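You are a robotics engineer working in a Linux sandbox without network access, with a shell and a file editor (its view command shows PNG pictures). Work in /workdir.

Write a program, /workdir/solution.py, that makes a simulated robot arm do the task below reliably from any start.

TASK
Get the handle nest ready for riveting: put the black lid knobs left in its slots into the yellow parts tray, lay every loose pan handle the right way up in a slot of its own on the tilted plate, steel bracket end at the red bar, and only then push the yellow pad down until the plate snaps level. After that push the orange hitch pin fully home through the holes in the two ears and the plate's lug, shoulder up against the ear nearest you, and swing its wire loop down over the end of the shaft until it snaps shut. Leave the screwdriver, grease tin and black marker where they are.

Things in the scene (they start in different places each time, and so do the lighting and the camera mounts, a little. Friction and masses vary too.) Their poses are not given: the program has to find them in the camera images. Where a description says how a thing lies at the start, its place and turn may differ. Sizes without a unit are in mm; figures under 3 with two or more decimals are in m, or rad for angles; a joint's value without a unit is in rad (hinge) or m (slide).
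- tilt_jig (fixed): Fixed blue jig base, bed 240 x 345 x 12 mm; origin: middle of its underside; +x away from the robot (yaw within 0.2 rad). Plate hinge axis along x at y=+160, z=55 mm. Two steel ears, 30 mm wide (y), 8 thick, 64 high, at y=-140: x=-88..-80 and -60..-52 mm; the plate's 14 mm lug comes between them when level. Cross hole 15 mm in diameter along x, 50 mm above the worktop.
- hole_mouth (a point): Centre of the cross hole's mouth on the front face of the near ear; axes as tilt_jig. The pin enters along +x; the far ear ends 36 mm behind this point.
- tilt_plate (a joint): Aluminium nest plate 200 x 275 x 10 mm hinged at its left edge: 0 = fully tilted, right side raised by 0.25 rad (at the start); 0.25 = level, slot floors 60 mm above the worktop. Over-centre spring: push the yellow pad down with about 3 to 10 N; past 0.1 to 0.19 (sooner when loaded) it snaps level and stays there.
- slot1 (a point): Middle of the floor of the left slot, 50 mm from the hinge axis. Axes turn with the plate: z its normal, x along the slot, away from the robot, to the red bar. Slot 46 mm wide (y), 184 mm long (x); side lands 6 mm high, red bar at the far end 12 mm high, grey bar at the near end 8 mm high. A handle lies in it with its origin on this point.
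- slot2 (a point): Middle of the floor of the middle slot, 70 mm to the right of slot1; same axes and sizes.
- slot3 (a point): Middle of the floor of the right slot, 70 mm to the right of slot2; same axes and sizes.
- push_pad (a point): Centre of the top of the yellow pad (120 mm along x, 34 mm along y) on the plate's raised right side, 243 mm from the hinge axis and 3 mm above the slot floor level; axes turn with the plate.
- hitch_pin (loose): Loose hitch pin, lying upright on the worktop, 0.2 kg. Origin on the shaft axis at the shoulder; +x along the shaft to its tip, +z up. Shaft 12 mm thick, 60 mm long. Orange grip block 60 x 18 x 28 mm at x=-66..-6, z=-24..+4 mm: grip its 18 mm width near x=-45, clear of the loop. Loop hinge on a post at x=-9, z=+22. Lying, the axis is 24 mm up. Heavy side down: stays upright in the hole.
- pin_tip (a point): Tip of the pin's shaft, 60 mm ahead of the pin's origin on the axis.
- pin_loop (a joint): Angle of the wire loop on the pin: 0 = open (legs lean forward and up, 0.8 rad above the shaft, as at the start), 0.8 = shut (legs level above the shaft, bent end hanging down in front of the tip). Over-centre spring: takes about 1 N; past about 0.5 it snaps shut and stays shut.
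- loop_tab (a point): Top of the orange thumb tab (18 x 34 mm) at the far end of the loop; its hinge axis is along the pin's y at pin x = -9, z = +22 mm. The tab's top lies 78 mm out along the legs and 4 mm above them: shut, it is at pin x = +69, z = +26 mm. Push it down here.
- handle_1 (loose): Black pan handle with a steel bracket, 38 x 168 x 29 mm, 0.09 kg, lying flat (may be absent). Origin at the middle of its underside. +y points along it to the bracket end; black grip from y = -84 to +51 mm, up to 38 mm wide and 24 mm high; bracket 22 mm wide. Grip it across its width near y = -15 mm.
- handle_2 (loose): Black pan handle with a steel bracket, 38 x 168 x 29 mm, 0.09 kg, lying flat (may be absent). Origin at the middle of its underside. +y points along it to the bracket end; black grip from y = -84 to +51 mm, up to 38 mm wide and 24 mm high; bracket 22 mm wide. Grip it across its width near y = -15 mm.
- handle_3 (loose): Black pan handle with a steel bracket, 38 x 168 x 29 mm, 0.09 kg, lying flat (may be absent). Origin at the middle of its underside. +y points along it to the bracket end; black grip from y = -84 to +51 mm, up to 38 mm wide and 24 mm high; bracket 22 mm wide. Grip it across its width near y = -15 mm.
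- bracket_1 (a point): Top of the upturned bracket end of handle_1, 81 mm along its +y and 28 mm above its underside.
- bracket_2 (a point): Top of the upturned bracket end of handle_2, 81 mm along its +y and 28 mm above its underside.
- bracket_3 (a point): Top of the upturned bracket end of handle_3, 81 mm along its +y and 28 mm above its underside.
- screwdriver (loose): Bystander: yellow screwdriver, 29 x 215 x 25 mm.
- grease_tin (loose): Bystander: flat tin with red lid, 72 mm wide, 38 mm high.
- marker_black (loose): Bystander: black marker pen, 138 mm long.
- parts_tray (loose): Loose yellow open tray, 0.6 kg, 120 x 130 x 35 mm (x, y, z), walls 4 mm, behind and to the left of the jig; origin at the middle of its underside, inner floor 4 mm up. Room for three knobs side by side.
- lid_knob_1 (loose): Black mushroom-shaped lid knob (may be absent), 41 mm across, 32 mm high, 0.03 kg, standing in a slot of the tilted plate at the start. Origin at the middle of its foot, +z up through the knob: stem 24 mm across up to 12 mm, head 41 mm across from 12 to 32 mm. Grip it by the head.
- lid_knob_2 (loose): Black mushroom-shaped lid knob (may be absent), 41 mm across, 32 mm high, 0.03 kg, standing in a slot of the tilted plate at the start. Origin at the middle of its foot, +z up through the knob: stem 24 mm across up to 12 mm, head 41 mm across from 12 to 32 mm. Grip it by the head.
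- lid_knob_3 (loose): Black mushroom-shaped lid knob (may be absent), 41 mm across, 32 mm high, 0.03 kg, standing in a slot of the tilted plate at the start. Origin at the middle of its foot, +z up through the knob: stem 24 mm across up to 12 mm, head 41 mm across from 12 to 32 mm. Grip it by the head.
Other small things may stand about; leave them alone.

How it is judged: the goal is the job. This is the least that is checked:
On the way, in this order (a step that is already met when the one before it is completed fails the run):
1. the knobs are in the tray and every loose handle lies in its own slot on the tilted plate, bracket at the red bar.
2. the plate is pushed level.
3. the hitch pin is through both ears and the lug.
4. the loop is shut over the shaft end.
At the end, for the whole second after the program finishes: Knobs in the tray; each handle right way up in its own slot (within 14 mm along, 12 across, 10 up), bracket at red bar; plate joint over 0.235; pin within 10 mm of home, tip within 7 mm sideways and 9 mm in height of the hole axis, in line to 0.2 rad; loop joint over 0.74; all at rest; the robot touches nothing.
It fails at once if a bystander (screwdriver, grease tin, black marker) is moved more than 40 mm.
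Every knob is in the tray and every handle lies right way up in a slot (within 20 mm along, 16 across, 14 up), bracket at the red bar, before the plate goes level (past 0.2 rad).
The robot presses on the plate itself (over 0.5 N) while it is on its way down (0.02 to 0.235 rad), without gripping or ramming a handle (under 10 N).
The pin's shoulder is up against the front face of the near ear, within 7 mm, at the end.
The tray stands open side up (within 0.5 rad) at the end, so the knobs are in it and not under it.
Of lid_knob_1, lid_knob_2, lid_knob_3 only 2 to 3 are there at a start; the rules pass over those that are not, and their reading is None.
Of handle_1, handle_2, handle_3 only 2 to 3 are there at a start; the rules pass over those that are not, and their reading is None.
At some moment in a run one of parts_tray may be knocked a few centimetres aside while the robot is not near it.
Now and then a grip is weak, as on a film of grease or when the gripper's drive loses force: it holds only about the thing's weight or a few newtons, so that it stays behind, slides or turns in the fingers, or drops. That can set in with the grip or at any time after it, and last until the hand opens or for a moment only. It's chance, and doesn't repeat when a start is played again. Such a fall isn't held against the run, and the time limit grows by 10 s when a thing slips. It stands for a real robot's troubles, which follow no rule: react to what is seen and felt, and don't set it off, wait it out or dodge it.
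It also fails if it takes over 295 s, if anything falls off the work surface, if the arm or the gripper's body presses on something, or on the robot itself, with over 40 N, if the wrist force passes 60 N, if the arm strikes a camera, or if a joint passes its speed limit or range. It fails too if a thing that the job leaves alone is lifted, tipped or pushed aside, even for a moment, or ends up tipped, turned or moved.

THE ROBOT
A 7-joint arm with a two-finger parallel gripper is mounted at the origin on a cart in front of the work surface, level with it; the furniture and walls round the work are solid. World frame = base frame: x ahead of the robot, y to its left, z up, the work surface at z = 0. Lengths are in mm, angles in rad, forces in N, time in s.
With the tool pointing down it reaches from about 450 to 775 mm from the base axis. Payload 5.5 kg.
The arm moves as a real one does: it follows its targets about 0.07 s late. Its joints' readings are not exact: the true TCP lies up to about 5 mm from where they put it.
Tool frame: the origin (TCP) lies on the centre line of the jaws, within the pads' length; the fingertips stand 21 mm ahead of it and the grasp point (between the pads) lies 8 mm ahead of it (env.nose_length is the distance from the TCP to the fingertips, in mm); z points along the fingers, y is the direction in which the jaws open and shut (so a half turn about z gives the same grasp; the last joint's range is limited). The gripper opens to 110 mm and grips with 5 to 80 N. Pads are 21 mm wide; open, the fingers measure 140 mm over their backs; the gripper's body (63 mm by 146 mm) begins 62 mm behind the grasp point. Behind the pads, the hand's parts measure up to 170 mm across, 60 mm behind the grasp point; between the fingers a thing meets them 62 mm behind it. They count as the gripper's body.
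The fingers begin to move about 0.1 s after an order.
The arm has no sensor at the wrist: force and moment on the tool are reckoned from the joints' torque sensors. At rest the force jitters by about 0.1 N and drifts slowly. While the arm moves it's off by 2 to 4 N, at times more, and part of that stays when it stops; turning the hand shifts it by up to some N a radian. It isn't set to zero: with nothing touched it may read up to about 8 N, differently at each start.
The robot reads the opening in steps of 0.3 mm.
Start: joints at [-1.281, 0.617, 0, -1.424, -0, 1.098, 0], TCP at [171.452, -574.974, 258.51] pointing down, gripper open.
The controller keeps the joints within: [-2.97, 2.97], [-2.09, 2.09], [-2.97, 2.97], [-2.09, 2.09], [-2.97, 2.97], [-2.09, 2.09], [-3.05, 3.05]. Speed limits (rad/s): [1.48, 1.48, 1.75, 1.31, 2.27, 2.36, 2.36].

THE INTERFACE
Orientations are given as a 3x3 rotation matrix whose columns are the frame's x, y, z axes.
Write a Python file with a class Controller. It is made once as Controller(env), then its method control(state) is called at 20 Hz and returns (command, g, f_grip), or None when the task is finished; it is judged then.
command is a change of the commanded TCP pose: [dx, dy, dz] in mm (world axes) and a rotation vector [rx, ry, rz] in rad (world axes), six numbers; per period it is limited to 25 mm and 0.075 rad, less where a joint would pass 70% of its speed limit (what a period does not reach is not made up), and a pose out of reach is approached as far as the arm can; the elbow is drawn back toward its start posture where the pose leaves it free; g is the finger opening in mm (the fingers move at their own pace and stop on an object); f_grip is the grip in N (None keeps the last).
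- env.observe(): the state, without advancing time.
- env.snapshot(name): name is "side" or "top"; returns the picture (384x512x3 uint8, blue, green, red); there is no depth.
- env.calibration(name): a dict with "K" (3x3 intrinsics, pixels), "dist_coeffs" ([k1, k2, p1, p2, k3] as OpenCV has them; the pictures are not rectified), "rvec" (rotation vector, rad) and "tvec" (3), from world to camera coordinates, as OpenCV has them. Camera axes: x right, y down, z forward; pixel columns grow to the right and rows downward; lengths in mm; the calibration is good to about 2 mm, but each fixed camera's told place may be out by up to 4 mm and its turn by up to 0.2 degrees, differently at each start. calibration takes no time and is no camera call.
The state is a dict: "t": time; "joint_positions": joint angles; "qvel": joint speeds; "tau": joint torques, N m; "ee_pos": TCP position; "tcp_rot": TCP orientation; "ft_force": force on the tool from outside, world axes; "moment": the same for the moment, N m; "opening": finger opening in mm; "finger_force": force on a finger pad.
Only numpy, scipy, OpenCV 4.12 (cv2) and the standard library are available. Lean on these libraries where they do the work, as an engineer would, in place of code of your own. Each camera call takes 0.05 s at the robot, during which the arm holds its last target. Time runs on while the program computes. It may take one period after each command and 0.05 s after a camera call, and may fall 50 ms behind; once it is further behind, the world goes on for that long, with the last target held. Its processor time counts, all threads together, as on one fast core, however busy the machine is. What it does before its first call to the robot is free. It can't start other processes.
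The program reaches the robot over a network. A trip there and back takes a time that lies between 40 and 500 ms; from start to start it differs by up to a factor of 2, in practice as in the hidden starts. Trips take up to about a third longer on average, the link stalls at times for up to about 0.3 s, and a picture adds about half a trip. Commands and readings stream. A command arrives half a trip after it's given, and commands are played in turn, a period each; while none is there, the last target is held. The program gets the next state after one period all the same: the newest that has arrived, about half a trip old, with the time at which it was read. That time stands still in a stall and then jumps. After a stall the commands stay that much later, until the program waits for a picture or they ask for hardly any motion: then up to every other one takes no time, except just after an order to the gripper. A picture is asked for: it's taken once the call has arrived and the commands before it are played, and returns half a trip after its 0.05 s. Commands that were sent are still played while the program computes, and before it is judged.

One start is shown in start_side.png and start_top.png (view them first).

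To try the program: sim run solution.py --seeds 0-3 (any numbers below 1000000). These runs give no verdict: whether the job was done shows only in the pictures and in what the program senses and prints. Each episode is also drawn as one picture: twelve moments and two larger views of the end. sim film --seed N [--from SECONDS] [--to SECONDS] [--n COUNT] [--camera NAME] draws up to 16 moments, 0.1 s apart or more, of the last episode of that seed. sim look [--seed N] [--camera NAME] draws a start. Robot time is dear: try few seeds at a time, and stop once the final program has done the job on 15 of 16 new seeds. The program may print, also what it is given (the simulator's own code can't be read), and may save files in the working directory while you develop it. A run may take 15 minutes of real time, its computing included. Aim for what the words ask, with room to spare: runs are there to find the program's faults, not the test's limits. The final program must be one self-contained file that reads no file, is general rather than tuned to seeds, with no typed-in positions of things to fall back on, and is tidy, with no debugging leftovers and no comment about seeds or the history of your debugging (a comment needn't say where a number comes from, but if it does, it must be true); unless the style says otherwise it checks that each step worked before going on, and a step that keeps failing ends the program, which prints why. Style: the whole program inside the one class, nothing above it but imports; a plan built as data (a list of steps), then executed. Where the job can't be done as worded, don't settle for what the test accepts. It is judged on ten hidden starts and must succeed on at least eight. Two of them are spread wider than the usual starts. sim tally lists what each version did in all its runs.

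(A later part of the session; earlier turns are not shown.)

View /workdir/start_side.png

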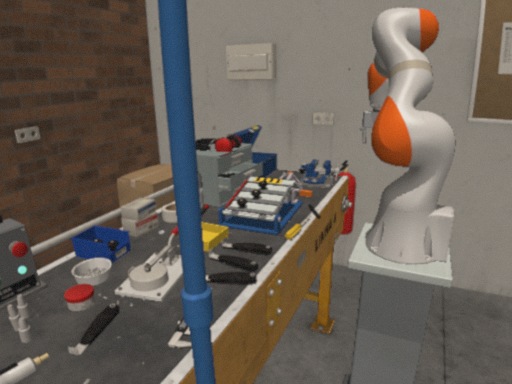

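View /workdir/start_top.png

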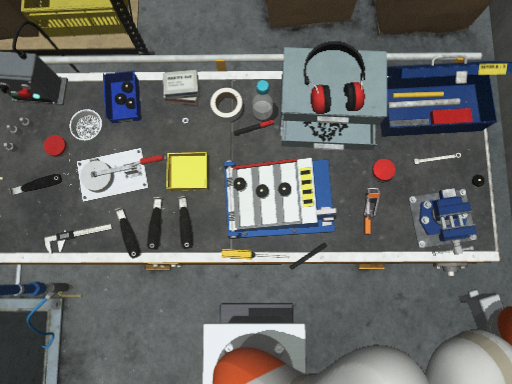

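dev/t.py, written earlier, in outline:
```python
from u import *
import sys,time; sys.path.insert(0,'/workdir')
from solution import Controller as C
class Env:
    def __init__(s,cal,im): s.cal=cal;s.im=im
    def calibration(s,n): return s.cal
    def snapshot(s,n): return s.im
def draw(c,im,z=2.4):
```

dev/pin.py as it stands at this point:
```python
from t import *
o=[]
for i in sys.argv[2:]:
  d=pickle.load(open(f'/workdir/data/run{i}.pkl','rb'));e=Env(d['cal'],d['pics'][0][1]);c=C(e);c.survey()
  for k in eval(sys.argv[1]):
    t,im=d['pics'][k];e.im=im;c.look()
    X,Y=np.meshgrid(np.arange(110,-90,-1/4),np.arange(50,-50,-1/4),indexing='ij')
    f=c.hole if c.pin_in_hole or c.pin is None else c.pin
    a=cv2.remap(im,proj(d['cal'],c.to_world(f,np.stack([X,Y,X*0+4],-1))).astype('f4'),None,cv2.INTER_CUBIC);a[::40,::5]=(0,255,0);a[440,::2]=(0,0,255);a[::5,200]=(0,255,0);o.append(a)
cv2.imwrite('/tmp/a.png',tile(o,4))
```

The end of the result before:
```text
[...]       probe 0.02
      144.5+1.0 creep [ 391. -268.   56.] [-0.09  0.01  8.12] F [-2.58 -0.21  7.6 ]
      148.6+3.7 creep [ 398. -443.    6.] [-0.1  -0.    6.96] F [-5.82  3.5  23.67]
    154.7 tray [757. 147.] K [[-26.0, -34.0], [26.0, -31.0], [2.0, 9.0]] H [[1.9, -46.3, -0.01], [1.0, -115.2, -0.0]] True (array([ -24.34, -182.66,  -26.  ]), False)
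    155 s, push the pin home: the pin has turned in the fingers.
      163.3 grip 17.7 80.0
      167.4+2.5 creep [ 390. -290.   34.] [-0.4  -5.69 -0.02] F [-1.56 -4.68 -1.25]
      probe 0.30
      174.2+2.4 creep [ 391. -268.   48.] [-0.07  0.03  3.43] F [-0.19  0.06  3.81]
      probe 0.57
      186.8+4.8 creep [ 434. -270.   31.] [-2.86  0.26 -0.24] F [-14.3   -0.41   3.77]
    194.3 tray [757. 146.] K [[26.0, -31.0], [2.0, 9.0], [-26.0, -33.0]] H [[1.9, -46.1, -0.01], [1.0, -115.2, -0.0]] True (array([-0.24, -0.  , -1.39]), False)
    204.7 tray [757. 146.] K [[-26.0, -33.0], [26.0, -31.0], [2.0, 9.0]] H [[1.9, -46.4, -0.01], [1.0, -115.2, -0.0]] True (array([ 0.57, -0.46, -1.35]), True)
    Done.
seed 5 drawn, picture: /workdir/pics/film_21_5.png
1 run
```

```bash
cd /workdir/dev; cat > f.py <<'E'
from t import *
d=pickle.load(open(f'/workdir/data/run{sys.argv[1]}.pkl','rb'));a,b,n=map(float,sys.argv[2:5]);F0=d['log'][0][0]['ft_force']
for st,p,o in d['log'][::int(n)]:
    if a<st['t']<b or np.linalg.norm(st['ft_force']-F0)>22: print(round(st['t'],2),st['ee_pos'].round(1),(st['ft_force']-F0).round(1),st['moment'].round(2),round(st['opening'],1),round(st['finger_force'],1))
E
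python3 f.py 29976 135.3 153 3; python3 f.py 29976 0 0 1; python3 pin.py '(-4,-3,-2,-1)' 29976
```

View /tmp/a.png

View /workdir/pics/film_21_5.png

```text
135.34 [ 396.5 -445.7   26.2] [-0.9 -1.7 -0.3] [-0.93  0.35 -0.42] 17.7 79.8
135.5 [ 396.5 -445.7   26.2] [-0.6 -1.8 -0.4] [-0.93  0.33 -0.41] 17.7 79.8
135.65 [ 396.5 -445.7   26.2] [-0.6 -1.7 -0.3] [-0.94  0.34 -0.42] 17.7 79.8
135.8 [ 396.5 -445.7   26.2] [-0.6 -1.9 -0.5] [-0.94  0.34 -0.42] 17.7 79.8
135.96 [ 396.5 -445.7   26.3] [-0.6 -1.7 -2.8] [-0.96  0.34 -0.4 ] 17.7 79.8
136.09 [ 396.4 -445.6   28.2] [-1.  -1.6 -3.1] [-0.85  0.49 -0.48] 17.7 79.8
136.24 [ 396.4 -445.6   34.7] [-0.3 -1.7 -3.5] [-0.8   0.36 -0.38] 17.7 79.8
136.4 [ 396.4 -445.7   45.2] [ 0.4 -1.2 -1.7] [-0.82  0.07 -0.21] 17.7 79.8
136.55 [ 396.5 -445.7   52.8] [-0.2 -1.8 -1.6] [-1.01  0.18 -0.32] 17.7 79.8
136.68 [ 396.5 -445.7   55.8] [-0.1 -2.1 -1.8] [-1.04  0.2  -0.32] 17.7 79.8
136.83 [ 396.5 -445.7   56.2] [ 0.1 -1.6 -1.9] [-1.04  0.09 -0.25] 17.7 79.8
136.97 [ 396.1 -444.7   56.1] [ 0.4 -2.3 -1.8] [-1.05  0.04 -0.24] 17.7 79.8
137.15 [ 393.3 -437.2   56.2] [-1.2 -2.9 -1.4] [-1.33  0.58 -0.65] 17.7 79.8
137.29 [ 388.8 -425.4   56.1] [-0.2 -1.9 -2.2] [-0.95  0.24 -0.35] 17.7 79.8
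137.44 [ 383.5 -411.4   56.2] [ 0.7 -3.6 -1.2] [-1.64 -0.11 -0.35] 17.7 79.8
137.6 [ 378.  -396.5   56.2] [ 0.7 -1.8 -1.5] [-1.15 -0.11 -0.23] 17.7 79.8
137.73 [ 373.3 -384.1   56.2] [ 0.6 -2.5 -1.9] [-1.27  0.   -0.35] 17.7 79.8
137.9 [ 367.4 -368.5   56.2] [ 0.9 -1.8 -3.2] [-0.88 -0.03 -0.25] 17.7 79.8
138.05 [ 362.1 -354.4   56.2] [-1.3 -2.5 -2.9] [-1.07  0.58 -0.67] 17.7 79.8
138.19 [ 357.3 -341.7   56.2] [-1.4 -1.2 -2. ] [-0.98  0.57 -0.65] 17.7 79.8
138.34 [ 353.9 -332.7   56.2] [-1.2 -0.2 -1.6] [-0.8  0.4 -0.5] 17.7 79.8
138.5 [ 352.8 -329.7   56.2] [-0.2 -0.8 -1.7] [-0.86  0.15 -0.38] 17.7 79.8
138.65 [ 352.7 -329.6   56.2] [ 0.  -1.3 -1.8] [-0.91  0.15 -0.4 ] 17.7 79.8
138.81 [ 355.2 -328.6   56. ] [-1.5 -1.6 -1.8] [-0.9   0.35 -0.44] 17.7 79.8
138.95 [ 365.1 -324.6   55.5] [-1.  -1.7 -2.6] [-0.84  0.41 -0.48] 17.7 79.8
139.1 [ 379.4 -318.7   54.7] [ 0.2 -0.3 -1.7] [-0.72  0.32 -0.46] 17.7 79.8
139.25 [ 386.9 -315.6   54.2] [ 0.2 -1.5 -1.8] [-1.04  0.33 -0.6 ] 17.7 79.8
139.39 [ 387.5 -315.3   54.2] [-0.5 -2.1 -2. ] [-1.11  0.33 -0.55] 17.7 79.8
139.54 [ 387.5 -314.7   54.2] [-0.8 -3.3 -2.1] [-1.22  0.35 -0.58] 17.7 79.8
139.69 [ 387.8 -309.2   54.2] [-1.2 -2.6 -2.6] [-1.14  0.62 -0.74] 17.7 79.8
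139.85 [ 388.  -305.4   54.2] [-0.9 -2.1 -1.9] [-1.31  0.44 -0.69] 17.7 79.8
140.0 [ 388.  -305.4   54.2] [-1.1 -2.7 -1.6] [-1.39  0.42 -0.72] 17.7 79.8
140.15 [ 388.  -305.4   54.2] [-1.  -2.8 -1.9] [-1.37  0.42 -0.71] 17.7 79.8
140.3 [ 388.  -305.1   54.2] [-1.1 -2.4 -1.4] [-1.33  0.42 -0.69] 17.7 45.0
140.42 [ 388.  -304.7   54.2] [-0.9 -2.4 -1.6] [-1.32  0.35 -0.64] 17.7 80.0
140.58 [ 388.1 -304.3   54.2] [-0.7 -2.6 -1.8] [-1.36  0.34 -0.66] 17.7 80.0
140.75 [ 388.1 -303.7   54.2] [-0.9 -2.9 -1.9] [-1.33  0.38 -0.68] 17.7 80.0
140.9 [ 388.1 -303.3   54.2] [-0.5 -2.  -2.2] [-1.1   0.34 -0.56] 17.7 80.0
141.05 [ 388.1 -302.9   54.2] [-0.5 -1.6 -2. ] [-1.02  0.34 -0.53] 17.7 80.0
141.21 [ 388.2 -302.4   54.2] [-0.5 -1.8 -1.7] [-1.07  0.28 -0.53] 17.7 80.0
141.35 [ 388.2 -301.9   54.2] [-0.7 -1.8 -1.3] [-1.14  0.3  -0.55] 17.7 80.0
141.5 [ 388.2 -301.5   54.2] [-0.9 -2.1 -1.4] [-1.21  0.4  -0.64] 17.7 80.0
141.63 [ 388.2 -301.1   54.2] [-1.  -2.3 -1.4] [-1.26  0.4  -0.68] 17.7 80.0
141.78 [ 388.2 -300.6   54.2] [-0.5 -2.1 -1.5] [-1.18  0.31 -0.58] 17.7 80.0
141.95 [ 388.3 -300.2   54.2] [-0.9 -2.1 -2.1] [-1.12  0.39 -0.6 ] 17.7 80.0
142.09 [ 388.3 -299.8   54.2] [-0.4 -3.5 -1.9] [-1.42  0.28 -0.64] 17.7 80.0
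142.23 [ 388.3 -299.5   54.2] [-0.8 -5.4 -2.2] [-1.83  0.35 -0.83] 17.7 80.0
142.4 [ 388.3 -299.3   54.2] [-0.8 -6.9 -2.3] [-2.13  0.35 -0.93] 17.7 80.1
142.54 [ 388.3 -299.4   54.2] [-1.2 -5.4 -2.3] [-1.84  0.48 -0.87] 17.7 80.0
142.69 [ 388.2 -301.7   54.2] [ 0.6 -1.5 -1.7] [-1.05 -0.03 -0.34] 17.7 80.0
142.81 [ 388.1 -303.9   54.2] [ 0.2 -2.2 -1.4] [-1.13  0.04 -0.39] 17.7 80.0
142.99 [ 388.1 -304.3   54.2] [ 0.2 -1.8 -1. ] [-1.21 -0.01 -0.39] 17.7 80.0
143.13 [ 388.  -304.3   54.3] [ 0.4 -1.8 -1.6] [-1.18 -0.04 -0.37] 17.7 80.0
143.27 [ 388.  -304.5   56. ] [-0.  -1.8 -2.1] [-1.17  0.08 -0.44] 17.7 80.0
143.45 [ 388.  -305.1   63.7] [-0.8 -1.5 -3.3] [-0.84  0.47 -0.54] 17.7 80.0
143.6 [ 388.  -306.    73.3] [-0.6 -2.1 -2.7] [-1.07  0.38 -0.57] 17.7 80.0
143.75 [ 388.  -305.5   82.4] [-0.4 -2.5 -1.3] [-1.18  0.2  -0.49] 17.7 80.0
143.91 [ 388.3 -299.9   87.4] [-0.2 -2.4 -0.9] [-1.19  0.17 -0.47] 17.7 80.0
144.03 [ 388.7 -292.6   88.2] [-1.1 -1.5 -2.9] [-0.73  0.6  -0.58] 17.7 80.0
144.2 [ 389.3 -280.6   88.2] [-0.2 -1.8 -1.6] [-1.19  0.18 -0.5 ] 17.7 80.0
144.35 [ 389.6 -273.8   88.2] [-0.2 -1.  -1.5] [-1.05  0.17 -0.48] 17.7 80.0
144.49 [ 389.7 -271.4   88.2] [ 0.1 -1.8 -1.7] [-1.23  0.08 -0.46] 17.7 80.0
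144.66 [ 389.7 -271.4   88.2] [ 0.1 -2.3 -1.6] [-1.22  0.07 -0.45] 17.7 80.0
144.69 [ 389.7 -271.4   88.2] [ 0.1 -2.1 -1.5] [-1.2   0.07 -0.45] 17.7 80.0
144.95 [ 389.7 -271.4   87.7] [ 0.3 -1.8 -1.5] [-1.09 -0.   -0.37] 17.7 80.0
145.1 [ 389.7 -271.4   86.6] [ 0.7 -2.  -1.6] [-1.2  -0.16 -0.32] 17.7 80.0
145.23 [ 389.7 -271.4   85.8] [ 0.9 -2.  -1.3] [-1.18 -0.19 -0.3 ] 17.7 80.0
145.4 [ 389.7 -271.4   84.8] [-0.4 -2.5  1.3] [-1.31 -0.16 -0.37] 17.7 80.0
145.55 [ 389.7 -271.4   83.9] [-3.1 -1.6  7. ] [-1.16 -0.08 -0.34] 17.7 80.0
145.69 [ 389.7 -271.5   83.2] [-5.6 -1.5 10.7] [-1.13  0.03 -0.44] 17.7 80.0
145.83 [ 389.7 -271.4   86.6] [-0.4 -2.4 -1.6] [-1.32  0.16 -0.54] 17.7 80.0
146.01 [ 389.8 -271.4   93.2] [-0.4 -2.5 -0.7] [-1.31  0.19 -0.56] 17.7 80.0
146.16 [ 389.8 -271.4   94.3] [-0.2 -1.8 -1.6] [-1.13  0.15 -0.47] 17.7 80.0
146.3 [ 389.4 -271.9   94.3] [ 0.5 -1.1 -1.6] [-1.07  0.06 -0.44] 17.7 80.0
146.45 [ 386.4 -276.6   94.3] [ 0.1 -0.3 -2.1] [-0.63  0.22 -0.35] 17.7 80.0
146.61 [ 379.5 -287.5   94.3] [-0.3 -1.4 -2.7] [-0.88  0.35 -0.5 ] 17.7 80.0
146.75 [ 371.9 -299.5   94.3] [-0.3 -2.5 -3.7] [-0.91  0.45 -0.56] 17.7 80.0
146.88 [ 364.7 -310.8   94.3] [-0.5 -1.2 -3.3] [-0.55  0.49 -0.45] 17.7 80.0
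147.05 [ 357.7 -325.    93.7] [-1.3 -1.5 -2.8] [-0.82  0.46 -0.5 ] 17.7 80.0
147.19 [ 356.8 -337.3   91.4] [-1.9 -1.9 -1.6] [-1.1   0.61 -0.68] 17.7 80.0
147.35 [ 360.9 -351.4   87.2] [-1.7 -2.6 -1. ] [-1.44  0.62 -0.8 ] 17.7 80.0
147.5 [ 366.  -364.8   82.7] [-0.5 -1.2 -1.8] [-0.92  0.34 -0.46] 17.7 80.0
147.64 [ 370.8 -377.5   78.6] [ 0.  -2.3 -2.3] [-1.1   0.07 -0.36] 17.7 80.0
147.81 [ 376.4 -392.4   73.7] [-0.  -1.3 -1.6] [-0.93  0.2  -0.37] 17.7 80.0
147.95 [ 381.2 -405.    69.5] [-0.1 -1.5 -2.5] [-0.77  0.15 -0.28] 17.7 80.0
148.09 [ 385.9 -417.7   65.4] [-0.5 -0.4 -1.8] [-0.68  0.22 -0.28] 17.7 80.0
148.23 [ 390.7 -430.3   61.2] [-0.9 -1.9 -2.1] [-1.09  0.44 -0.52] 17.7 80.0
148.41 [ 394.9 -441.8   57.4] [-0.  -2.3 -1.9] [-1.07  0.17 -0.32] 17.7 80.0
148.55 [ 396.3 -445.4   56.2] [-1.1 -1.6 -3.4] [-0.62  0.56 -0.47] 17.7 80.0
148.67 [ 396.4 -445.6   56.1] [-0.8 -1.4 -2.9] [-0.66  0.48 -0.43] 17.7 80.0
148.85 [ 396.4 -445.6   56.2] [-0.9 -1.2 -3. ] [-0.66  0.5  -0.43] 17.7 80.0
149.0 [ 396.5 -445.7   55.8] [-0.8 -1.  -2.6] [-0.69  0.44 -0.42] 17.7 80.0
149.14 [ 396.4 -445.6   54.6] [-0.6 -1.6 -2.4] [-0.86  0.35 -0.38] 17.7 80.0
149.29 [ 396.5 -445.6   53.5] [-0.5 -1.4 -1.7] [-0.96  0.3  -0.39] 17.7 80.0
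149.46 [ 396.4 -445.6   52.2] [-0.5 -1.6 -1.5] [-1.06  0.26 -0.38] 17.7 80.0
149.6 [ 396.4 -445.6   51.2] [-1.1 -1.9 -1.7] [-1.13  0.38 -0.47] 17.7 80.0
149.74 [ 396.4 -445.6   50. ] [-1.1 -1.4 -1.6] [-1.02  0.42 -0.47] 17.7 80.0
149.88 [ 396.4 -445.6   49.2] [-1.1 -1.1 -1.1] [-0.97  0.36 -0.42] 17.7 80.0
150.05 [ 396.5 -445.6   48.2] [-1.1 -0.7 -1.9] [-0.73  0.46 -0.43] 17.7 80.0
150.2 [ 396.4 -445.6   47. ] [-1.1 -0.5 -1.4] [-0.72  0.47 -0.43] 17.7 80.0
150.32 [ 396.5 -445.6   46.3] [-1.1 -1.  -1.7] [-0.82  0.46 -0.46] 17.7 80.0
150.49 [ 396.4 -445.6   44.9] [-1.1 -1.6 -2. ] [-0.94  0.45 -0.46] 17.7 80.0
150.65 [ 396.4 -445.6   44.1] [-1.3 -1.9 -1.6] [-1.07  0.48 -0.51] 17.7 80.0
150.8 [ 396.4 -445.6   42.9] [-0.8 -1.7 -2.3] [-0.98  0.41 -0.45] 17.7 80.0
150.93 [ 396.4 -445.6   42.1] [-0.5 -1.5 -1.8] [-0.93  0.31 -0.37] 17.7 80.0
151.07 [ 396.4 -445.6   41. ] [-0.5 -2.2 -1.9] [-1.16  0.29 -0.42] 17.7 80.0
151.24 [ 396.4 -445.6   39.9] [-0.9 -2.  -2. ] [-1.05  0.41 -0.47] 17.7 80.0
151.38 [ 396.4 -445.6   39. ] [-1.4 -2.3 -2. ] [-1.2   0.55 -0.59] 17.7 80.0
151.54 [ 396.4 -445.6   37.8] [-1.4 -2.  -2.2] [-1.03  0.52 -0.53] 17.7 80.0
151.7 [ 396.5 -445.6   36.8] [-1.5 -2.  -2.6] [-0.89  0.64 -0.57] 17.7 80.0
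151.85 [ 396.4 -445.6   35.7] [-1.2 -1.9 -2.5] [-0.93  0.6  -0.54] 17.7 80.0
151.98 [ 396.4 -445.6   34.8] [-1.1 -2.4 -2.3] [-1.15  0.55 -0.58] 17.7 80.0
152.15 [ 396.4 -445.6   33.6] [-1.6 -1.5  0.6] [-1.    0.51 -0.48] 17.7 80.0
152.3 [ 396.5 -445.8   33. ] [-6.7  2.1 20.7] [-0.42  0.97 -0.37] 17.7 80.0
152.45 [ 396.5 -446.    32.5] [-13.1   6.7  43.6] [ 0.42  1.54 -0.23] 17.7 80.0
152.6 [ 396.6 -445.9   33.4] [-0.3 -1.8 -0.1] [-1.05  0.21 -0.37] 20.8 0.0
152.72 [ 396.5 -445.7   33.2] [-0.5 -1.9 -0.1] [-1.03  0.27 -0.4 ] 36.2 0.0
152.89 [ 396.5 -445.7   33.2] [-0.4 -1.9 -0. ] [-1.01  0.26 -0.39] 37.9 0.0
152.35 [ 396.5 -445.9   32.8] [-9.   3.6 29.6] [-0.13  1.15 -0.29] 17.7 80.0
152.37 [ 396.5 -445.9   32.7] [-10.    4.2  32.7] [-0.03  1.26 -0.32] 17.7 80.0
152.45 [ 396.5 -446.    32.5] [-13.1   6.7  43.6] [ 0.42  1.54 -0.23] 17.7 80.0
152.49 [ 396.5 -446.    32.8] [-5.5  2.6 23.6] [-0.29  0.51 -0.24] 17.7 80.0
Found 3 knobs and 2 handles.
```

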